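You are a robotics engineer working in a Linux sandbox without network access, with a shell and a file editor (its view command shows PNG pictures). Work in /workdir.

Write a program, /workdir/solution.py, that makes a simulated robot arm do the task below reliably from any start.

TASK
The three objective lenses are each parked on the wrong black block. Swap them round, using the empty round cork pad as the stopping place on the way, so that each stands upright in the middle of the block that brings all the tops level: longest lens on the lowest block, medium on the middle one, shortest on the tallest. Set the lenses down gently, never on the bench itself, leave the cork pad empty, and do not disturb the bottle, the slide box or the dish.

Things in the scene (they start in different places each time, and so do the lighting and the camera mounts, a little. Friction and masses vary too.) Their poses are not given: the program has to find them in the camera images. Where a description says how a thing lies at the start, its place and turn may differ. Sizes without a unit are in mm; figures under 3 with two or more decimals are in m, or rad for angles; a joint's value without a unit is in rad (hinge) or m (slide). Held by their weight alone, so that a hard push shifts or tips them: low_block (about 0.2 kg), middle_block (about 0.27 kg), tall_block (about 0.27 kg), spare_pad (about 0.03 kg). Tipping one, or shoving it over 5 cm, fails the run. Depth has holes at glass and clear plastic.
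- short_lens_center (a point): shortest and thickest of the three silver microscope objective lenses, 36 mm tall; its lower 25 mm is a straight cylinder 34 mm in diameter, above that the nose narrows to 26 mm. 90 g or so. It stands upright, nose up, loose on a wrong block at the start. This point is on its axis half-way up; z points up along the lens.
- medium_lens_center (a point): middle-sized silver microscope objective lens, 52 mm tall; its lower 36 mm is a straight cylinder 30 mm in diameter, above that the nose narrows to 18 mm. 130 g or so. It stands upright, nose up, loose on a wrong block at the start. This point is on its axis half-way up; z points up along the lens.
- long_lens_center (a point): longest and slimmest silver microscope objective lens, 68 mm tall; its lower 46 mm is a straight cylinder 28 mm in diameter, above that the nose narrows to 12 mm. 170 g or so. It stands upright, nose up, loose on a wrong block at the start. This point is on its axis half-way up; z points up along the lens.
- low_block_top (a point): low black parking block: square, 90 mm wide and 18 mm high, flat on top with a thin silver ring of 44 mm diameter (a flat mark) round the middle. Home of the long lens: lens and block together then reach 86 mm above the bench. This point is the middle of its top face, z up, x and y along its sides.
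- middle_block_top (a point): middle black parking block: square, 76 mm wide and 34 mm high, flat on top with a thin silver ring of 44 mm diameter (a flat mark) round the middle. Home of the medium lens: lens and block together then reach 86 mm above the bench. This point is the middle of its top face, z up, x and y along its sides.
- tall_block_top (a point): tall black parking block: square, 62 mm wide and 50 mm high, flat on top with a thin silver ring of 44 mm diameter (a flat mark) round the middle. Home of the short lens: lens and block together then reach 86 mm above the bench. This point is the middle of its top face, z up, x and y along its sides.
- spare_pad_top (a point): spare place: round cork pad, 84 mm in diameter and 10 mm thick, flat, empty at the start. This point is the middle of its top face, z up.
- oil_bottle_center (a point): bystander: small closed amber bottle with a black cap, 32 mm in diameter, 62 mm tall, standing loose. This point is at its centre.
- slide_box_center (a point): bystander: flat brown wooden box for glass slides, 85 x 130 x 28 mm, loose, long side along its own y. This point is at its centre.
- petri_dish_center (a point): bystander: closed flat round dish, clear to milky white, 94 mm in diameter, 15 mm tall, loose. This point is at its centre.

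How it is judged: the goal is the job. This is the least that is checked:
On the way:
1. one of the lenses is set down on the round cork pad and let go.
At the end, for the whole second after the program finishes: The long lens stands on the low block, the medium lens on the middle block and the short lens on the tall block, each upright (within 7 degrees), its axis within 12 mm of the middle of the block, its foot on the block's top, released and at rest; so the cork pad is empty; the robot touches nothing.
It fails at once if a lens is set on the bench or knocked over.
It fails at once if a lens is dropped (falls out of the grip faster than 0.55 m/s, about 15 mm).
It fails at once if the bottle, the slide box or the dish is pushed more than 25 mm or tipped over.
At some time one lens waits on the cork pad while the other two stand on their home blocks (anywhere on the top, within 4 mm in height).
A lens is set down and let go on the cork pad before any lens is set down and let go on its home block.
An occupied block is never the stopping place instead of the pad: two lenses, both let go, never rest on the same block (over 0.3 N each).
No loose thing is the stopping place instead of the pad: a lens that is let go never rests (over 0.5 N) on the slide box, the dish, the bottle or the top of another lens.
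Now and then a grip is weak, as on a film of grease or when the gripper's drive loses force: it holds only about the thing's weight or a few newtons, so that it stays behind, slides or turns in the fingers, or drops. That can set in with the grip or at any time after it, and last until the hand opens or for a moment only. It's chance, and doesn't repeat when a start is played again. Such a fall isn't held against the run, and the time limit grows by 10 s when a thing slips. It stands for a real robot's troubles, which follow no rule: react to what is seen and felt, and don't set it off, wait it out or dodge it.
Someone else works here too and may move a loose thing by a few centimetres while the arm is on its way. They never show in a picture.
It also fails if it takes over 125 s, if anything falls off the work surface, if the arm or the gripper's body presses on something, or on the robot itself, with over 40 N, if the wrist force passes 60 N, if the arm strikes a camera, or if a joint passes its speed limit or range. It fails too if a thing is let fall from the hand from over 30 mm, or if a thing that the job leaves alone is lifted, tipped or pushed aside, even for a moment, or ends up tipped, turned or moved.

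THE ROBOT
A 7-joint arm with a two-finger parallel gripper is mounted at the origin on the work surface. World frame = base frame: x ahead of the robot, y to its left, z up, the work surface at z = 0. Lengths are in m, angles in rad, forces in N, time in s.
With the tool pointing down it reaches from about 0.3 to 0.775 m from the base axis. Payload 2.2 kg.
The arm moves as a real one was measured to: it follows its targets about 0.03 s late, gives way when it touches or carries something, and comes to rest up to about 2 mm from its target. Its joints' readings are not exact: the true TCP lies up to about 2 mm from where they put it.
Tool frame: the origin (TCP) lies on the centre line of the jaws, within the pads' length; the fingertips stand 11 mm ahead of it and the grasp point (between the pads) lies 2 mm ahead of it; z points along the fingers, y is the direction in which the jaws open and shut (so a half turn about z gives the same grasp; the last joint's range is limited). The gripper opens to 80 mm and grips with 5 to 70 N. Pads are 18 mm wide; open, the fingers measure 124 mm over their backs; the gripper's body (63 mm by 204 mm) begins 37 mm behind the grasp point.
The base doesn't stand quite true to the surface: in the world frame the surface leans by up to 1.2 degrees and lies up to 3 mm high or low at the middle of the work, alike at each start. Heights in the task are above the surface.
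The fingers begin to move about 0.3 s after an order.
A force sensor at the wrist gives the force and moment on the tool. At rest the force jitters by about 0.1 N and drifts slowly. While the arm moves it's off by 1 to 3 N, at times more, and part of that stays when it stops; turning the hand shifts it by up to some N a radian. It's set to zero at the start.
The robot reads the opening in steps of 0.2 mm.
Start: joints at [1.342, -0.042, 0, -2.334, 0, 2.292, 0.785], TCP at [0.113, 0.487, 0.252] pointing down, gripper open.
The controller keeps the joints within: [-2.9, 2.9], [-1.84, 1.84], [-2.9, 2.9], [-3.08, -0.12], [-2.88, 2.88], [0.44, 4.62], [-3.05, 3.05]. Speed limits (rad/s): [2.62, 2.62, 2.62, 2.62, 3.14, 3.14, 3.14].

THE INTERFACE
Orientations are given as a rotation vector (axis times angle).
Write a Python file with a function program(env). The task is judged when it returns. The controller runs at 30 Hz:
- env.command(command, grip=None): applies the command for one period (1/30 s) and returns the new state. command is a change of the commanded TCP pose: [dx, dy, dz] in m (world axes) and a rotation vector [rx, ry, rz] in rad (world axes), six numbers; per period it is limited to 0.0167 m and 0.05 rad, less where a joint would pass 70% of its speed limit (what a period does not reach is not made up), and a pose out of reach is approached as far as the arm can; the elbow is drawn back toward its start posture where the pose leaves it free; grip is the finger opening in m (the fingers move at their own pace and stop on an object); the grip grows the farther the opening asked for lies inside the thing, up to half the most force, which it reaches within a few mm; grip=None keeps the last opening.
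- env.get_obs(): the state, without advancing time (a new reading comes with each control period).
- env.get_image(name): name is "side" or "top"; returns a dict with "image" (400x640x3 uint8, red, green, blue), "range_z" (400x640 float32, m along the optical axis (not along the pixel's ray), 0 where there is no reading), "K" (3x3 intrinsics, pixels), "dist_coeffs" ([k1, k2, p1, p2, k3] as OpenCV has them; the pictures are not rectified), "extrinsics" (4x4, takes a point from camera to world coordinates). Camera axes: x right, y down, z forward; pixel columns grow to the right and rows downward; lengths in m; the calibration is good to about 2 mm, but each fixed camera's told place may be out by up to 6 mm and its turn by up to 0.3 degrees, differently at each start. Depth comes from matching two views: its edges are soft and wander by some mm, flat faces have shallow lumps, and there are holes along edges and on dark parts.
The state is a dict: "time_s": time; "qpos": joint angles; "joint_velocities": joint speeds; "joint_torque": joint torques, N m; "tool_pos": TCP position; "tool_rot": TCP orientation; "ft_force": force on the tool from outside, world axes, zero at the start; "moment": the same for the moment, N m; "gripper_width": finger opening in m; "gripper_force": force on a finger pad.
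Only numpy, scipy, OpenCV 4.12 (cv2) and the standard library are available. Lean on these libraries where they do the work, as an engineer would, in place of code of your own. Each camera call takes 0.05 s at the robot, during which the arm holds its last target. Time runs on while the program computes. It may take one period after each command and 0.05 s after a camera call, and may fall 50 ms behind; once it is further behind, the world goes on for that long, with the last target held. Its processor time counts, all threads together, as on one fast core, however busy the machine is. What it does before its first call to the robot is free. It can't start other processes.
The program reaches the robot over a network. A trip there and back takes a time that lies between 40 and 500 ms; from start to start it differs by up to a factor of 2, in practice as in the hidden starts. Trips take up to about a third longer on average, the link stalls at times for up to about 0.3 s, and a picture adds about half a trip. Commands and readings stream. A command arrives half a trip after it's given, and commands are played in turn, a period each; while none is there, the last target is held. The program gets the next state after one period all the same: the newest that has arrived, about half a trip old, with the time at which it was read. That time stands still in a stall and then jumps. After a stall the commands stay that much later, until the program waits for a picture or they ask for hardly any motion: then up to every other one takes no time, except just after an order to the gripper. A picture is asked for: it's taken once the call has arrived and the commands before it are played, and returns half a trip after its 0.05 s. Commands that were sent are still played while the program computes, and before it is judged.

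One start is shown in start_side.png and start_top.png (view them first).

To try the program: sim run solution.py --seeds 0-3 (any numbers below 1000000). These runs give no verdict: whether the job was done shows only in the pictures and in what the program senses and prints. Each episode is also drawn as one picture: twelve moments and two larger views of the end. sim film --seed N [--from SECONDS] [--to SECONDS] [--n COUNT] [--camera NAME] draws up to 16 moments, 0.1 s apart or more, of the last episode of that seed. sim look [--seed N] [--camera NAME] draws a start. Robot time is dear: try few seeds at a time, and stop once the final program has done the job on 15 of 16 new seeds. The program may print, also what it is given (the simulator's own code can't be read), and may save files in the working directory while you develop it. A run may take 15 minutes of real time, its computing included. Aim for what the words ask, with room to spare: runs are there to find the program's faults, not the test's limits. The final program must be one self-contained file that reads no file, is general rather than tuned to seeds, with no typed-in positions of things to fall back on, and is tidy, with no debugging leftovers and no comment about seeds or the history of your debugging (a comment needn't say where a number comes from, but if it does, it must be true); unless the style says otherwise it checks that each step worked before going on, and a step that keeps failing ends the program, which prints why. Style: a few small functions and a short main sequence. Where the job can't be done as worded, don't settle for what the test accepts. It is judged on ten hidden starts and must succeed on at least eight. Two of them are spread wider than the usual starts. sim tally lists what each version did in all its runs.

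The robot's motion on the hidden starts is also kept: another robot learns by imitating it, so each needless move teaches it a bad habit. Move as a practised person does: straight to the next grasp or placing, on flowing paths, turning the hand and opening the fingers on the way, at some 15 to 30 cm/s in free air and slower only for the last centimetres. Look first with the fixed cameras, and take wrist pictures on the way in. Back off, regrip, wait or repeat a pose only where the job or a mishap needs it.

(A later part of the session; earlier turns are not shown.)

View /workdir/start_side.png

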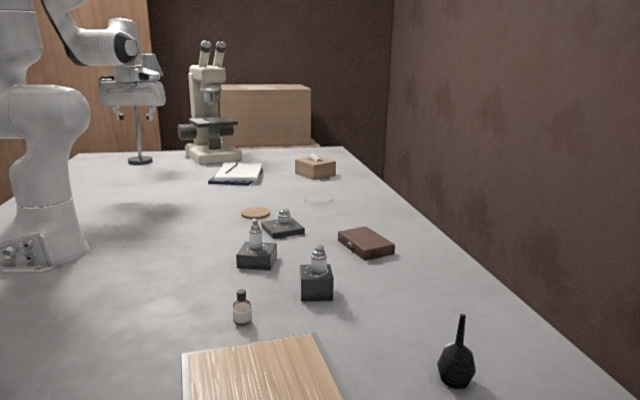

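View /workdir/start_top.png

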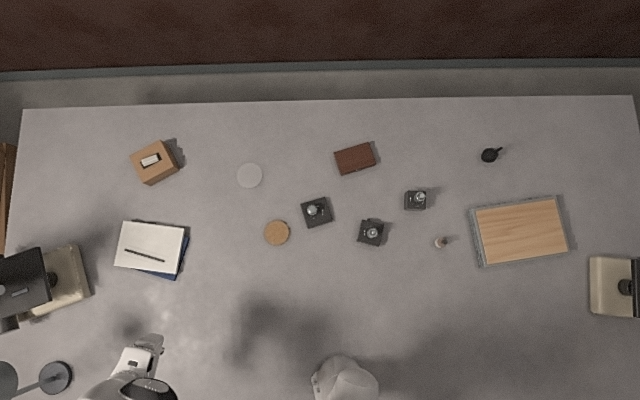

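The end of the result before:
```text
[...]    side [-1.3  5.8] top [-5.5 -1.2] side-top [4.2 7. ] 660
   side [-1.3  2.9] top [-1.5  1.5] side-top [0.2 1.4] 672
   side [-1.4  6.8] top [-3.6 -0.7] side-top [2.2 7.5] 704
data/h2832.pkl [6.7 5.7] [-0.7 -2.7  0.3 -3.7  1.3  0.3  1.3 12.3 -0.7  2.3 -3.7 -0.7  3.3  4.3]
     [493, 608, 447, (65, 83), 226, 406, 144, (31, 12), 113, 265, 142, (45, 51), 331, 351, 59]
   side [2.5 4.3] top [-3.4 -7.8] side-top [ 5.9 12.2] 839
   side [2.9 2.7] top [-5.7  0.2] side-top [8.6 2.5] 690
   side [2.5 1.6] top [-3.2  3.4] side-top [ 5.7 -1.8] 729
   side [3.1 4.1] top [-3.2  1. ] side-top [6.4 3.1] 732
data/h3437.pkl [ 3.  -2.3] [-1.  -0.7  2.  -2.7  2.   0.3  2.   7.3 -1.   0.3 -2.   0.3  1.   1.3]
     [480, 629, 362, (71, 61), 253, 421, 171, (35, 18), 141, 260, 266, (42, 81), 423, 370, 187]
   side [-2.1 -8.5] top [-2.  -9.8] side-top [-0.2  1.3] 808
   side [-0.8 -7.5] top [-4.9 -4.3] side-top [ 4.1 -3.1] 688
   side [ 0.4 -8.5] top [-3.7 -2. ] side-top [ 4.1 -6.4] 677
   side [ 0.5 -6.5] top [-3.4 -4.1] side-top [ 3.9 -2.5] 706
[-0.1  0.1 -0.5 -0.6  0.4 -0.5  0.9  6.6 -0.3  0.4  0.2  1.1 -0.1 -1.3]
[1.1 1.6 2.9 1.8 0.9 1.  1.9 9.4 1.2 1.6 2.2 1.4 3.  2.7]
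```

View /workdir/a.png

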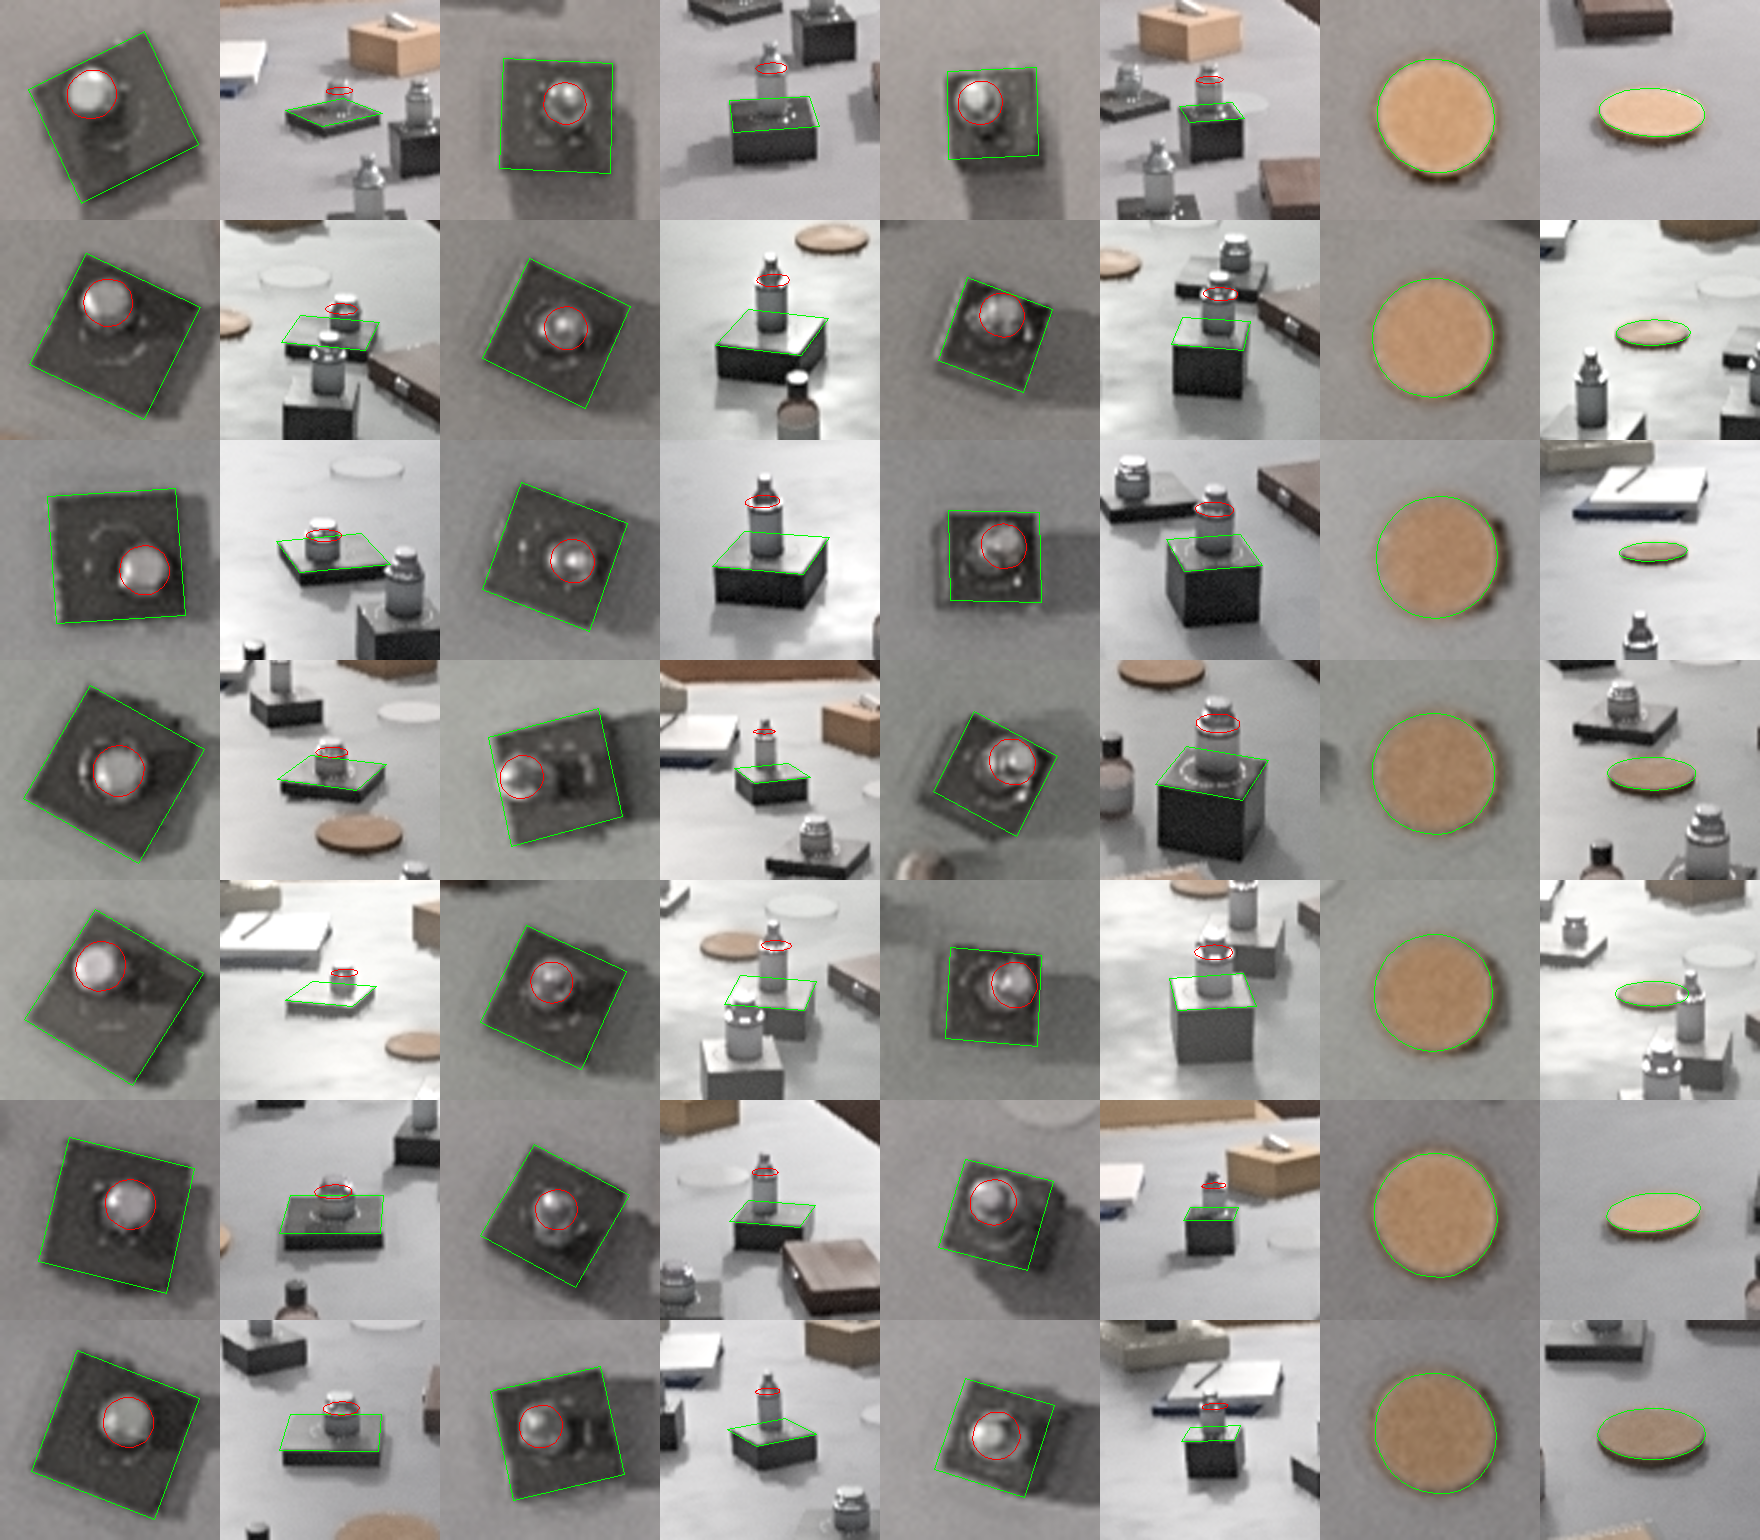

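```bash
cd /workdir; cat > solution.py <<'E'
"""Swap three objective lenses onto their home blocks by way of the cork pad.

Things are located in the bench frame: x, y as the top camera sees them, height above the bench.
The top camera surveys the scene. The side camera, which can see under the hand, ties that frame
to the robot's wrist and checks for changes just before each grasp and each placing.
"""
from dataclasses import dataclass

import cv2
import numpy as np
from scipy.optimize import least_squares
from scipy.spatial import cKDTree
from scipy.spatial.transform import Rotation

PERIOD = 1 / 30
FREE_SPEED, NEAR_SPEED, TOUCH_SPEED, TURN_SPEED = 0.28, 0.14, 0.035, 1.1
OPENING = 0.068
FINGERTIP, PALM = 0.011, 0.035      # ahead of and behind the TCP
HEADROOM = 0.027                    # kept under the hand and its load while travelling
WRIST_RADIUS, WRIST_BAND, WRIST_CAP = 0.042, (0.145, 0.168), 0.2845   # band, cap: behind the TCP
CENTRED = 0.008                     # a lens farther than this from its block's middle is set again
MAX_MISHAPS = 4                     # in a row


class Mishap(Exception):
    """A step did not work; the scene must be surveyed again."""


class GiveUp(Exception):
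    """The job cannot be carried on."""


@dataclass(eq=False)
class Stand:
    """A square block or the round pad."""
    name: str
    width: float
    height: float
    is_pad: bool = False
    xy: np.ndarray = None
    yaw: float = None

    def covers(self, xy, margin=0.0):
        return outline_radius(xy - self.xy, self.yaw) < self.width / 2 + margin


@dataclass(eq=False)
class Lens:
    name: str
    width: float
    barrel: float       # length of the straight part
    length: float
    hold: float         # from the foot to the TCP when gripped
    home: Stand
    stand: Stand = None
    xy: np.ndarray = None
    base: float = 0.0   # height of what it rests on


def outline_radius(offset, yaw):
    """Half the width of the square (or the circle, if yaw is None) through each offset."""
    x, y = offset[..., 0], offset[..., 1]
    if yaw is None:
        return np.hypot(x, y)
    return np.maximum(abs(x * np.cos(yaw) + y * np.sin(yaw)), abs(y * np.cos(yaw) - x * np.sin(yaw)))


def unit(vector):
    return vector / np.linalg.norm(vector)


def pointing_down(yaw):
    return Rotation.from_euler("xz", [np.pi, yaw])


# ---------------------------------------------------------------- seeing

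class Camera:
    """A fixed depth camera; look() leaves its coloured points in the bench frame."""

    def __init__(self, env, name):
        self.env, self.name = env, name
        shot = env.get_image(name)
        rows, cols = np.indices(shot["range_z"].shape, dtype=np.float32)
        pixels = np.dstack([cols, rows]).reshape(-1, 1, 2)
        rays = cv2.undistortPoints(pixels, np.array(shot["K"]), np.array(shot["dist_coeffs"]))[:, 0]
        pose = np.array(shot["extrinsics"])
        self.rays, self.eye = np.c_[rays, np.ones(len(rays))] @ pose[:3, :3].T, pose[:3, 3]
        self.look(shot)
        self.plane = fit_bench(self.points[::5])
        self.rays[:, 2] -= self.rays[:, :2] @ self.plane[:2]
        self.eye[2] -= self.plane @ [*self.eye[:2], 1]
        self.look(shot)

    def look(self, shot=None):
        shot = shot or self.env.get_image(self.name)
        depth = shot["range_z"].ravel()
        points = self.eye + self.rays * depth[:, None]
        x, y, z = points.T
        keep = np.flatnonzero((depth > 0) & (x > 0.17) & (x * x + y * y < 0.9 ** 2) & (z > -0.04))
        self.points, self.colours = points[keep], shot["image"].reshape(-1, 3)[keep]

    def near(self, xy, reach):
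        x, y, _ = self.points.T
        return self.points[(abs(x - xy[0]) < reach) & (abs(y - xy[1]) < reach)]


def fit_bench(points):
    """The plane z = a x + b y + c of the bench top."""
    terms, plane = np.c_[points[:, :2], np.ones(len(points))], np.zeros(3)
    for band in (0.03, 0.01, 0.006, 0.005):
        flat = abs(points[:, 2] - terms @ plane) < band
        plane = np.linalg.lstsq(terms[flat], points[flat, 2], rcond=None)[0]
    return plane


@dataclass
class Fit:
    xy: np.ndarray
    yaw: float
    votes: float        # pixels for this place, less those against
    gain: float         # votes more than at the expected place


def fit_outline(points, eye, xy, width, base, top, ceiling, yaws=(None,), reach=0.05):
    """Place a prism's outline near xy so that it holds the raised points and none of the low ones."""
    cell = 0.001
    half = int(0.75 * width / cell)
    span = int(reach / cell)
    size = 2 * (half + span) + 1

    def density(some):
        index = np.rint((some[:, :2] - xy) / cell).astype(int) + half + span
        index = index[((index >= 0) & (index < size)).all(axis=1)]
        counts = np.bincount(index @ [size, 1], minlength=size * size).reshape(size, size)
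        return cv2.GaussianBlur(counts.astype(np.float32), (0, 0), 2.5)

    raised = points[:, 2] > (base + top) / 2
    low = points[~raised]
    seen_through = low + (eye - low) * ((top - low[:, 2]) / (eye[2] - low[:, 2]))[:, None]
    votes = density(points[raised & (points[:, 2] < ceiling)]) - np.maximum(density(low), density(seen_through))
    grid = np.dstack(np.mgrid[-half:half + 1, -half:half + 1]) * cell
    shapes = [np.clip((width / 2 - outline_radius(grid, yaw)) / cell + 0.5, 0, 1) for yaw in yaws]
    scores = np.array([cv2.matchTemplate(votes, shape.astype(np.float32), cv2.TM_CCORR) for shape in shapes])
    turn, *place = np.unravel_index(scores.argmax(), scores.shape)
    expected = scores[:, span - 3:span + 4, span - 3:span + 4].max()
    return Fit(xy + (np.array(place) - span) * cell, yaws[turn], scores.max(), scores.max() - expected)


def fit_stand(camera, stand, yaws, ceiling, reach=0.05):
    return fit_outline(camera.near(stand.xy, 0.25), camera.eye, stand.xy, stand.width, 0.0, stand.height,
                       stand.height + ceiling, [None] if stand.is_pad else yaws, reach)


def fit_lens(camera, lens, xy, base, foot_only=False):
    """An upright lens near xy. From the side only its foot gives a true range."""
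    top, ceiling = (0.018, 0.027) if foot_only else (lens.barrel, lens.length + 0.006)
    return fit_outline(camera.near(xy, 0.25), camera.eye, xy, lens.width, base, base + top, base + ceiling)


def find_stand(camera, stand):
    """Search the whole top view for the stand by colour, height and size; False if it is not seen."""
    bench_colour = np.median(camera.colours[::20], axis=0)
    level = abs(camera.points[:, 2] - stand.height) < 0.006
    colours = camera.colours[level] / bench_colour
    warmth = (colours[:, 0] - colours[:, 2]) / (colours.max(axis=1) + 0.01)
    alike = warmth > 0.25 if stand.is_pad else (abs(warmth) < 0.18) & (colours.mean(axis=1) < 0.75)
    spots = camera.points[level][alike, :2]
    seeds = spots[np.linalg.norm(spots, axis=1) < 0.8][::3]
    if len(seeds) < 10:
        return False
    tree = cKDTree(spots)
    within, around = (tree.query_ball_point(seeds, k * stand.width, return_length=True) for k in (0.7, 1.1))
    face = spots[tree.query_ball_point(seeds[(2 * within - around).argmax()], 0.8 * stand.width)]
    xy, yaws = face.mean(axis=0), [None] if stand.is_pad else np.radians(np.arange(0, 90, 5))
    fit = fit_outline(camera.near(xy, 0.15), camera.eye, xy, stand.width, 0.0, stand.height,
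                      stand.height + 0.075, yaws, reach=0.025)
    if fit.votes < 25000 * stand.width ** 2:
        return False
    stand.xy, stand.yaw = fit.xy, fit.yaw
    return True


class Scene:
    """Where everything is, and how the bench frame lies in the robot's."""

    def __init__(self, env):
        low, middle, tall = self.blocks = [Stand("low block", 0.090, 0.018), Stand("middle block", 0.076, 0.034),
                                           Stand("tall block", 0.062, 0.050)]
        self.pad = Stand("cork pad", 0.084, 0.010, is_pad=True)
        self.stands = self.blocks + [self.pad]
        self.lenses = [Lens("long lens", 0.028, 0.046, 0.068, 0.041, low),
                       Lens("medium lens", 0.030, 0.036, 0.052, 0.029, middle),
                       Lens("short lens", 0.034, 0.025, 0.036, 0.019, tall)]
        self.top, self.side = Camera(env, "top"), Camera(env, "side")
        self.plane = (self.top.plane + self.side.plane) / 2
        self.shift, self.sightings = np.zeros(2), 0
        for stand in self.stands:
            if not find_stand(self.top, stand):
                raise GiveUp(f"the {stand.name} is not to be seen")
        self.find_lenses()
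        self.align_cameras()
        points = self.top.points[(self.top.points[:, 2] > 0.012) & (self.top.points[:, 2] < 0.15)]
        self.clutter = points[~np.any([s.covers(points[:, :2], 0.015) for s in self.stands], axis=0)]

    def find_lenses(self):
        """Of the two ways in which every lens can be on a wrong block, take the one the heights fit."""
        seen = []
        for block in self.blocks:
            points = self.top.near(block.xy, block.width)
            seen.append(np.sort(points[block.covers(points[:, :2]), 2])[-4] - block.height)
        order = min((self.lenses[k:] + self.lenses[:k] for k in (1, 2)),
                    key=lambda lenses: sum(abs(lens.length - h) for lens, h in zip(lenses, seen)))
        for lens, block in zip(order, self.blocks):
            lens.stand, lens.base = block, block.height
            lens.xy = fit_lens(self.top, lens, block.xy, block.height).xy

    def align_cameras(self):
        """Shift the side camera so that it sees the blocks where the top camera does."""
        gap = np.median([fit_stand(self.side, b, [b.yaw], 0.006, 0.025).xy - b.xy for b in self.blocks], axis=0)
        self.side.eye[:2] -= gap
        self.side.points[:, :2] -= gap
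        self.shift = gap / 2

    def to_robot(self, points):
        points = np.array(points, dtype=float)
        points[..., 2] += points[..., :2] @ self.plane[:2] + self.plane[2]
        points[..., :2] += self.shift
        return points

    def to_bench(self, point):
        return 2 * point - self.to_robot(point)

    def around_tool(self, camera, state):
        """A camera's points as offsets from the tool's axis, and distances behind the TCP."""
        back = -Rotation.from_rotvec(state["tool_rot"]).as_matrix()[:, 2]
        points = self.to_robot(camera.near(state["tool_pos"], 0.1)) - state["tool_pos"]
        behind = points @ back
        return (points - np.outer(behind, back))[:, :2], behind

    def sight_wrist(self, state):
        """Correct x and y by where the side camera sees the round wrist."""
        offsets, behind = self.around_tool(self.side, state)
        facing = offsets @ unit(self.side.eye[:2] - state["tool_pos"][:2]) > 0.012
        arc = offsets[facing & (behind > WRIST_BAND[0]) & (behind < WRIST_BAND[1]) & (np.hypot(*offsets.T) < 0.06)]
        if len(arc) > 60:
            error = least_squares(lambda centre: np.hypot(*(arc - centre).T) - WRIST_RADIUS, [0, 0],
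                                  loss="soft_l1", f_scale=0.001, xtol=1e-3).x
            self.sightings += 1
            self.shift = self.shift - error / min(self.sightings, 2)

    def sight_wrist_cap(self, state):
        """Correct the bench's height by where the top camera sees the wrist's cap."""
        self.top.look()
        offsets, behind = self.around_tool(self.top, state)
        cap = behind[(np.hypot(*offsets.T) < 0.02) & (abs(behind - WRIST_CAP) < 0.015)]
        if len(cap) > 40:
            self.plane[2] -= np.median(cap) - WRIST_CAP

    def follow_stand(self, stand):
        """Follow a stand, and any lens on it, if the side view shows that it has been moved."""
        yaws = None if stand.is_pad else stand.yaw + np.radians([0, -8, 8, -16, 16])
        fit = fit_stand(self.side, stand, yaws, 0.006)
        if np.linalg.norm(fit.xy - stand.xy) > 0.007 and fit.gain > 8 + 0.06 * fit.votes:
            for lens in self.lenses:
                if lens.stand is stand:
                    lens.xy = lens.xy + fit.xy - stand.xy
            stand.xy, stand.yaw = fit.xy, fit.yaw

    def lens_has_moved(self, lens):
        fit = fit_lens(self.side, lens, lens.xy, lens.base, foot_only=True)
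        return np.linalg.norm(fit.xy - lens.xy) > 0.009 and fit.gain > 5 + 0.2 * fit.votes

    def obstacles(self, but=None):
        """Points on the tops of all things except one lens."""
        grid = np.mgrid[-0.064:0.065:0.008, -0.064:0.065:0.008].reshape(2, -1).T
        tops = [(s.xy + grid[s.covers(s.xy + grid)], s.height) for s in self.stands]
        tops += [(lens.xy + grid[np.hypot(*grid.T) < 0.018], lens.base + lens.length)
                 for lens in self.lenses if lens is not but]
        return np.vstack([self.clutter[::3]] + [np.c_[xy, np.full(len(xy), height)] for xy, height in tops])


# ---------------------------------------------------------------- moving

class Arm:
    """Streams smooth motions and keeps track of the commanded pose."""

    def __init__(self, env):
        self.env, self.state = env, env.get_obs()
        self.pos, self.rot = np.array(self.state["tool_pos"]), Rotation.from_rotvec(self.state["tool_rot"])

    def step(self, pos=None, rot=None, grip=None):
        pos, rot = self.pos if pos is None else pos, self.rot if rot is None else rot
        self.state = self.env.command(np.r_[pos - self.pos, (rot * self.rot.inv()).as_rotvec()], grip)
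        self.pos, self.rot = pos, rot

    def wait(self, seconds, until=lambda: False, grip=None):
        end = self.state["time_s"] + seconds
        while self.state["time_s"] < end:
            self.step(grip=grip)
            if until():
                return True
        return False

    def follow(self, legs, rot=None, grip=None, final_grip=None, stop=lambda: False):
        """Pass through (point, speed) legs with rounded corners, turning after the first of several.
        Returns False if stop() cut the motion short."""
        start = self.rot
        turn = np.zeros(3) if rot is None else (rot * start.inv()).as_rotvec()
        points = np.array([self.pos] + [point for point, _ in legs])
        spans = np.linalg.norm(np.diff(points, axis=0), axis=1) / [speed for _, speed in legs] + 1e-4
        shares = spans * (np.arange(len(legs)) >= min(1, len(legs) - 1))
        shares /= shares.sum()
        times = np.r_[0, np.cumsum(np.maximum(spans, shares * np.linalg.norm(turn) / TURN_SPEED))]
        window = np.hanning(13)[1:-1] / np.hanning(13).sum()
        ticks = np.arange(2 - len(window), times[-1] / PERIOD + len(window)) * PERIOD
        path = np.transpose([np.convolve(np.interp(ticks, times, column), window, "valid")
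                             for column in (*points.T, np.r_[0, np.cumsum(shares)])])
        for k, (*pos, share) in enumerate(path):
            closing = final_grip is not None and k >= len(path) - 7
            self.step(np.array(pos), Rotation.from_rotvec(share * turn) * start, final_grip if closing else grip)
            if stop():
                return False
        return True

    @property
    def width(self):
        return self.state["gripper_width"]

    @property
    def lift_force(self):
        return self.state["ft_force"][2]


def lowest_height(obstacles, xy, rot, hang, margin):
    """The lowest TCP height at xy at which the hand, widened by a margin, clears the obstacles."""
    along, across = abs((obstacles[:, :2] - xy) @ rot.as_matrix()[:2, :2]).T - margin
    under_fingers, under_palm = (along < 0.018) & (across < 0.056), (along < 0.032) & (across < 0.102)
    return max(obstacles[under_fingers, 2].max(initial=0) + hang, obstacles[under_palm, 2].max(initial=0) - PALM)


def choose_turn(arm, scene, lens, goal):
    """The hand's orientation at a goal: clear of the neighbours, with the least turning of the wrist."""
    obstacles = scene.obstacles(but=lens)
    obstacles = obstacles[np.linalg.norm(obstacles[:, :2] - goal[:2], axis=1) < 0.17]
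    bearing = np.arctan2(goal[1], goal[0])
    x_axis = (Rotation.from_euler("z", -np.arctan2(arm.pos[1], arm.pos[0])) * arm.rot).apply([1, 0, 0])
    now = np.arctan2(x_axis[1], x_axis[0])

    def cost(twist):
        rot = pointing_down(bearing + twist)
        cramped = sum(weight * (lowest_height(obstacles, goal[:2], rot, FINGERTIP, margin) > goal[2] - 0.005)
                      for margin, weight in ((0.0, 20), (0.008, 8), (0.016, 3), (0.03, 0.8)))
        return cramped + abs(twist - now) + 0.3 * abs(twist)

    return pointing_down(bearing + min(np.radians(np.arange(-90, 91, 10)), key=cost))


def travel(arm, scene, goal, rot, load=None):
    """Arc over whatever is in the way to a point at or above the goal; False if the load slips."""
    start, obstacles = scene.to_bench(arm.pos), scene.obstacles(but=load)
    hang = load.hold if load else FINGERTIP
    shares = np.linspace(0, 1, 15)
    route = start + np.outer(shares, goal - start)
    turns = Rotation.from_rotvec(np.outer(shares, (rot * arm.rot.inv()).as_rotvec())) * arm.rot
    heights = np.array([lowest_height(obstacles, point[:2], turn, hang, 0.012) + HEADROOM
                        for point, turn in zip(route, turns)])
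    heights[[0, -1]] = np.maximum(heights[[0, -1]], [start[2], goal[2]])
    for _ in range(150):        # pull the route taut over the obstacles
        heights[1:-1] = np.maximum(heights[1:-1], (heights[:-2] + heights[2:]) / 2)
    route[:, 2] = heights + 0.3 * np.linalg.norm((goal - start)[:2]) * shares * (1 - shares)
    legs = [(point, FREE_SPEED if k else NEAR_SPEED) for k, point in enumerate(scene.to_robot(route))]
    if load is None:
        return arm.follow(legs, rot, grip=OPENING)
    return arm.follow(legs, rot, stop=lambda: not holding(arm, load))


def glance(arm, scene, stand):
    """Take a side picture from just above the work, to correct the aim and to notice changes."""
    scene.side.look()
    arm.state = arm.env.get_obs()
    if scene.sightings == 0:
        scene.sight_wrist_cap(arm.state)
    scene.sight_wrist(arm.state)
    if stand:
        scene.follow_stand(stand)


def holding(arm, lens):
    return abs(arm.width - lens.width) < 0.0025


def pick(arm, scene, lens):
    grasp = np.r_[lens.xy, lens.base + lens.hold]
    travel(arm, scene, grasp, choose_turn(arm, scene, lens, grasp))
    glance(arm, scene, lens.stand)
    if scene.lens_has_moved(lens):
        raise Mishap(f"the {lens.name} is not where it was")
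    grasp = scene.to_robot([*lens.xy, grasp[2]]) + arm.pos - arm.state["tool_pos"]
    above = np.r_[grasp[:2], arm.pos[2] - 0.008]
    free = arm.lift_force
    if not arm.follow([(above, NEAR_SPEED), (grasp, NEAR_SPEED)], final_grip=lens.width - 0.007,
                      stop=lambda: arm.lift_force > free + 10):
        raise Mishap(f"the hand met something on its way down to the {lens.name}")
    if not arm.wait(1.5, lambda: arm.state["gripper_force"] > 20 and holding(arm, lens)):
        raise Mishap(f"no firm grip on the {lens.name}")


def touch_down(arm, lens, seat):
    """Lower the lens to its seat until the wrist feels it land; False if it never does."""
    free, speed = arm.lift_force, 0.0
    for _ in range(240):
        if not holding(arm, lens) or arm.pos[2] < seat[2] - 0.012:
            break
        if arm.lift_force > free + 3:
            if arm.state["tool_pos"][2] < seat[2] + 0.003 or not arm.wait(0.2, lambda: arm.lift_force < free + 2):
                return True
        gap = arm.pos[2] - seat[2]
        wanted = np.interp(gap, [0.0, 0.006, 0.018, 0.05], [0.4 * TOUCH_SPEED, TOUCH_SPEED, TOUCH_SPEED, NEAR_SPEED])
        lagging = arm.state["tool_pos"][2] - arm.pos[2] > 0.002 + 0.15 * max(wanted, TOUCH_SPEED)
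        speed = 0.5 * speed if lagging else min(wanted, speed + 0.015)
        sideways = np.clip(0.25 * (seat[:2] - arm.pos[:2]), -0.003, 0.003)
        arm.step(arm.pos + [*sideways, -speed * PERIOD])
    return False


def place(arm, scene, lens, stand):
    seat = np.r_[stand.xy, stand.height + lens.hold]
    if not travel(arm, scene, seat, choose_turn(arm, scene, lens, seat), load=lens):
        raise Mishap(f"the {lens.name} slipped from the grip")
    glance(arm, scene, stand)
    seat = scene.to_robot([*stand.xy, seat[2]]) + arm.pos - arm.state["tool_pos"]
    if not touch_down(arm, lens, seat):
        raise Mishap(f"the {lens.name} was not felt to land on the {stand.name}")
    if not arm.wait(1.5, lambda: arm.width > lens.width + 0.004, grip=OPENING):
        raise GiveUp("the fingers do not open")
    lens.stand, lens.base, lens.xy = stand, stand.height, stand.xy.copy()


def next_move(arm, scene):
    astray = [lens for lens in scene.lenses if lens.stand is not lens.home]
    for lens in astray:
        if all(other.stand is not lens.home for other in scene.lenses):
            return lens, lens.home
    if astray:
        return min(astray, key=lambda lens: np.linalg.norm(lens.xy - arm.pos[:2])), scene.pad


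def program(env):
    try:
        scene, arm = Scene(env), Arm(env)
        while move := next_move(arm, scene):
            pick(arm, scene, move[0])
            place(arm, scene, *move)
        arm.follow([(arm.pos + [0, 0, 0.08], NEAR_SPEED)])
        glance(arm, scene, None)
        for lens in scene.lenses:
            scene.follow_stand(lens.home)
            scene.lens_has_moved(lens)
    except (GiveUp, Mishap) as reason:
        print("Stopped:", reason)
E
cat > harness.py <<'E'

# ---- development harness
import pickle as _pk, time as _tm
np.set_printoptions(precision=1,suppress=True,linewidth=170)
_program=program
class _Env:
    def __init__(s,e): s.e=e;s.log=[];s.ims=[];s.force=None
    def get_obs(s): return s.e.get_obs()
    def command(s,c,grip=None):
        if s.force: grip=s.force(grip)
        o=s.e.command(c,grip);s.log.append((np.array(c),grip,o));return o
    def get_image(s,n):
        d=s.e.get_image(n);s.ims.append((n,d,s.e.get_obs()));return d
_G={}
def _t(): return "%.2f"%_G['e'].get_obs()['time_s']
def _wrap(name,fn):
    f=globals()[name]
    def g(*a,**k):
        r=f(*a,**k);fn(r,*a,**k);return r
    globals()[name]=g
def _fs(r,cam,st,*a,**k):
    if _G['e'].log: print(_t(),'  side',st.name,(r.xy-st.xy)*1e3,'v %.0f g %.0f'%(r.votes,r.gain))
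def _fl(r,cam,l,xy,*a,**k):
    if _G['e'].log: print(_t(),'  ',cam.name,l.name,(r.xy-xy)*1e3,'v %.0f g %.0f'%(r.votes,r.gain))
def _gl(r,arm,sc,*a,**k): _G['arm']=arm;_G['sc']=sc;print(_t(),'glance shift',sc.shift*1e3,'z %.1f'%(sc.plane@[.5,0,1]*1e3),'err',(arm.pos-arm.state['tool_pos'])*1e3)
def _td(r,arm,l,seat,*a,**k): print(_t(),'touch',l.name,r,(arm.state['tool_pos']-seat)*1e3,'cmd %.1f'%((arm.pos-seat)[2]*1e3),'F %.1f w %.1f'%(arm.lift_force,arm.width*1e3))
_wrap('fit_stand',_fs);_wrap('fit_lens',_fl);_wrap('glance',_gl);_wrap('touch_down',_td)
def program(env):
    e=_G['e']=_Env(env)
    try:
        _program(e);print(_t(),'END')
        arm,sc=_G['arm'],_G['sc'];e.log,log=[],e.log
        arm.follow([(np.r_[arm.pos[:2],.2],.2),(np.array([.3,.5,.22]),.4)],pointing_down(.6));sc.top.look();e.log=[]
        for l in sc.lenses:
            find_stand(sc.top,l.home);f=fit_lens(sc.top,l,l.home.xy,l.home.height);print('FINAL',l.name,(f.xy-l.home.xy)*1e3,'v %.0f'%f.votes,'top %.0f'%(np.sort(sc.top.near(f.xy,.02)[:,2])[-3]*1e3))
        e.log=log
    finally:
        n="/workdir/data/r%d.pkl"%(int(e.ims[0][1]["extrinsics"][0][3]*1e7)%100000);print(n);_pk.dump((e.ims,e.log),open(n,"wb"))
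E
cat solution.py harness.py > dev.py; sim run dev.py --seeds 0-3
```

```text
seed 0: ran (35.23 s, 0.3 s of it while the program computed)
  peaks (forces smoothed over 0.04 s; joint_speed as a share of its limit): {'wrist_N': 5.75, 'joint_speed': 0.29}
  printed:
    2.81   side middle block [0. 2.] v 134 g 0
    2.81 glance shift [-6.3  1.1] z -2.5 err [-0.2 -2.  -0. ]
    2.81    side long lens [-2.  0.] v 9 g 0
    6.56   side cork pad [0. 3.] v 293 g 0
    6.56 glance shift [-5.6  0.4] z -2.5 err [-0.7 -1.   0.4]
    7.45 touch long lens True [-1.4  1.  -0.5] cmd -1.3 F 3.1 w 27.3
    10.03   side tall block [1. 4.] v 363 g 2
    10.03 glance shift [-4.6  0.3] z -2.5 err [-1.7 -1.4  0.5]
    10.03    side medium lens [1. 0.] v 39 g 0
    14.73   side middle block [1. 0.] v 126 g 0
    14.73 glance shift [-2.5 -1.7] z -2.5 err [-1.2  0.1  0.8]
    15.86 touch medium lens True [-0.8 -0.1 -2. ] cmd -4.6 F 2.3 w 29.4
    18.38   side low block [4. 1.] v 136 g 1
    18.38 glance shift [-4.8 -0.5] z -2.5 err [-0.3 -1.4  0.1]
    18.38    side short lens [ 0. -6.] v 50 g 3
    22.10   side tall block [1. 3.] v 486 g 0
    22.10 glance shift [-4.4 -0.8] z -2.5 err [-1.3 -1.6  0.8]
    22.97 touch short lens True [-1.   1.7 -0. ] cmd -0.9 F 3.1 w 33.3
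    25.64   side cork pad [2. 2.] v 242 g 0
    25.64 glance shift [-5.8 -3.3] z -2.5 err [ 0.3 -0.9  0.5]
    25.64    side long lens [-4.  0.] v 28 g 0
    28.71   side low block [2. 2.] v 337 g 0
    28.71 glance shift [-5.3 -5. ] z -2.5 err [0.4 0.1 1.1]
    29.75 touch long lens True [-1.2  0.5 -0.9] cmd -3.3 F 2.1 w 27.3
    31.57 glance shift [-5.5 -4. ] z -2.5 err [ 0.7 -0.4 -0.1]
    31.57   side low block [2. 2.] v 293 g 0
    31.57    side long lens [ 1. -3.] v 22 g 0
    31.57   side middle block [ 3. -2.] v 163 g 0
    31.57    side medium lens [2. 2.] v 15 g 0
    31.57   side tall block [0. 2.] v 367 g 0
    31.57    side short lens [-6.  1.] v 62 g 8
    31.57 END
    FINAL long lens [-2. -2.] v 35 top 79
    FINAL medium lens [5. 6.] v 39 top 85
    FINAL short lens [-6.  1.] v 61 top 88
    /workdir/data/r33717.pkl
seed 1: ran (32.48 s, 0.33 s of it while the program computed)
  peaks (forces smoothed over 0.04 s; joint_speed as a share of its limit): {'wrist_N': 4.51, 'joint_speed': 0.42}
  printed:
    2.89   side low block [4. 3.] v 177 g 1
    2.89 glance shift [ 7.1 -6.7] z -1.4 err [-0.6 -1.6  0.3]
    2.89    side short lens [-2.  2.] v 18 g 0
    7.22   side cork pad [-2.  1.] v 469 g 0
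    7.22 glance shift [ 7.9 -5.9] z -1.4 err [-0.7 -0.9  1.1]
    8.18 touch short lens True [-0.9  1.4 -0.8] cmd -2.4 F 2.4 w 33.3
    10.30   side middle block [0. 0.] v 322 g 0
    10.30 glance shift [ 7.8 -7.6] z -1.4 err [-0.4 -0.7  0.3]
    10.30    side long lens [-3. -2.] v 15 g 0
    13.88   side low block [1. 2.] v 203 g 0
    13.88 glance shift [ 9.5 -7.6] z -1.4 err [-0.4 -0.7  2. ]
    14.92 touch long lens True [-0.9 -0.2 -1.6] cmd -3.5 F 2.1 w 27.3
    17.07   side tall block [-1.  3.] v 135 g 0
    17.07 glance shift [ 7.3 -5.6] z -1.4 err [ 0.1 -0.7  0.7]
    17.07    side medium lens [ 2. -1.] v 23 g 0
    20.02   side middle block [1. 0.] v 402 g 0
    20.02 glance shift [ 7.  -4.9] z -1.4 err [ 0.8 -0.4  0.7]
    21.02 touch medium lens True [-1.   1.  -0.8] cmd -2.7 F 2.0 w 29.4
    23.14   side cork pad [-1.  1.] v 389 g 0
    23.14 glance shift [ 7.4 -5.7] z -1.4 err [-1.2 -0.6  1.2]
    23.14    side short lens [-1.  2.] v 47 g 0
    26.52   side tall block [1. 1.] v 132 g 0
    26.52 glance shift [ 9.1 -8.7] z -1.4 err [-0.1  0.4  0.9]
    27.52 touch short lens True [-0.9  0.4 -0.4] cmd -2.8 F 2.9 w 33.3
    29.04 glance shift [ 8.6 -7.3] z -1.4 err [ 0.6 -0.3  0.4]
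    29.04   side low block [3. 2.] v 181 g 0
    29.04    side long lens [-1.  3.] v 19 g 0
    29.04   side middle block [1. 1.] v 317 g 0
    29.04    side medium lens [-3.  6.] v 16 g 3
    29.04   side tall block [0. 1.] v 134 g 0
    29.04    side short lens [3. 0.] v 22 g 0
    29.04 END
    FINAL long lens [2. 0.] v 35 top 81
    FINAL medium lens [1. 4.] v 45 top 87
    FINAL short lens [ 0. -1.] v 63 top 90
    /workdir/data/r48865.pkl
seed 2: ran (28.18 s, 0.28 s of it while the program computed)
  peaks (forces smoothed over 0.04 s; joint_speed as a share of its limit): {'wrist_N': 5.07, 'joint_speed': 0.46}; upsets: ['spare_pad was moved 19 mm at 2.4 s']
  printed:
    3.67   side low block [0. 2.] v 196 g 0
    3.67 glance shift [-1.9  1.4] z -3.2 err [-1.  -1.5  0.1]
    3.67    side short lens [-6. -1.] v 39 g 3
    6.22   side cork pad [ 15. -12.] v 224 g 71
    6.22 glance shift [-0.8 -1. ] z -3.2 err [ 0.1 -0.9  1.2]
    7.33 touch short lens True [-1.   0.5 -1.8] cmd -4.3 F 4.2 w 33.3
    9.87   side middle block [ 0. -2.] v 408 g 0
    9.87 glance shift [-1.8 -0.4] z -3.2 err [ 0.3 -1.7  0. ]
    9.87    side long lens [ 1. -1.] v 39 g 0
    12.98   side low block [1. 4.] v 255 g 1
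    12.98 glance shift [-0.1 -0.9] z -3.2 err [-0.7 -1.3  2.2]
    14.06 touch long lens True [-1.1  0.5 -2.4] cmd -4.1 F 1.2 w 27.3
    16.27   side tall block [1. 0.] v 232 g 0
    16.27 glance shift [-0.4  0.8] z -3.2 err [ 0.4 -0.4  0.5]
    16.27    side medium lens [ 1. -2.] v 25 g 0
    19.16   side middle block [-1. -1.] v 444 g 0
    19.16 glance shift [-0.9  0.4] z -3.2 err [-0.2 -0.8  0.7]
    20.12 touch medium lens True [-0.8  1.3 -0.2] cmd -2.3 F 2.4 w 29.4
    22.66   side cork pad [-1.  1.] v 165 g 0
    22.66 glance shift [-0.  -0.7] z -3.2 err [-1.1 -0.4  0.4]
    22.66    side short lens [ 0. -3.] v 40 g 0
    Stopped: the short lens slipped from the grip
    24.36 END
    FINAL long lens [ 0. -4.] v 34 top 80
    FINAL medium lens [1. 1.] v 46 top 87
    FINAL short lens [ 35. -13.] v -76 top 52
    /workdir/data/r61249.pkl
seed 3: ran (35.94 s, 0.3 s of it while the program computed)
  peaks (forces smoothed over 0.04 s; joint_speed as a share of its limit): {'wrist_N': 7.5, 'joint_speed': 0.48}; upsets: ['spare_pad was moved 25 mm at 1.3 s']
  printed:
    3.63   side low block [ 0. -1.] v 313 g 0
    3.63 glance shift [1.1 4.8] z -2.5 err [-1.1 -1.   0.4]
    3.63    side short lens [-3. -2.] v 29 g 0
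    7.03   side cork pad [-13.  21.] v 142 g 90
    7.03 glance shift [1.4 2.7] z -2.5 err [ 0.3 -0.8  0.8]
    8.00 touch short lens True [-0.7 -0.5  1.1] cmd -1.7 F 3.1 w 33.3
    11.43   side middle block [1. 1.] v 380 g 0
    11.43 glance shift [0.7 4.2] z -2.5 err [-0.7 -1.5 -0.1]
    11.43    side long lens [-2. -2.] v 18 g 0
    14.45   side low block [0. 0.] v 381 g 0
    14.45 glance shift [0.4 2.6] z -2.5 err [-0.8 -1.1  1.6]
    15.32 touch long lens True [-1.3  1.4 -0.7] cmd -1.1 F 3.7 w 27.3
    17.55   side tall block [-2.  5.] v 252 g 8
    17.55 glance shift [1.5 4. ] z -2.5 err [-0.5 -0.4  0.8]
    17.55    side medium lens [-2.  1.] v 39 g 0
    20.38   side middle block [1. 0.] v 441 g 0
    20.38 glance shift [0.8 3.5] z -2.5 err [ 0.3 -0.7  0.5]
    21.38 touch medium lens True [-0.8  1.2 -0.3] cmd -2.7 F 1.6 w 29.4
    24.68   side cork pad [ 1. -3.] v 126 g 0
    24.68 glance shift [3.4 4.7] z -2.5 err [-1.3 -0.6  0.4]
    24.68    side short lens [ 4. -4.] v 27 g 0
    29.02   side tall block [-1.  2.] v 364 g 0
    29.02 glance shift [3.1 4.8] z -2.5 err [-1.1 -1.   1. ]
    30.19 touch short lens True [-1.1  1.4 -3.7] cmd -5.1 F 5.2 w 33.3
    31.74 glance shift [2.2 3.8] z -2.5 err [ 0.4 -1.1  0.1]
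    31.74   side low block [-1. -3.] v 366 g 0
    31.74    side long lens [-2. -2.] v 18 g 0
    31.74   side middle block [0. 0.] v 364 g 0
    31.74    side medium lens [0. 0.] v 33 g 0
    31.74   side tall block [-1.  5.] v 223 g 1
    31.74    side short lens [-2.  3.] v 43 g 0
    31.74 END
    FINAL long lens [-3.  1.] v 38 top 79
    FINAL medium lens [-1.  0.] v 48 top 86
    FINAL short lens [1. 1.] v 66 top 87
    /workdir/data/r2110.pkl
seed 0 drawn, picture: /workdir/pics/film_13_0.png
seed 1 drawn, picture: /workdir/pics/film_13_1.png
seed 2 drawn, picture: /workdir/pics/film_13_2.png
seed 3 drawn, picture: /workdir/pics/film_13_3.png
4 run
```

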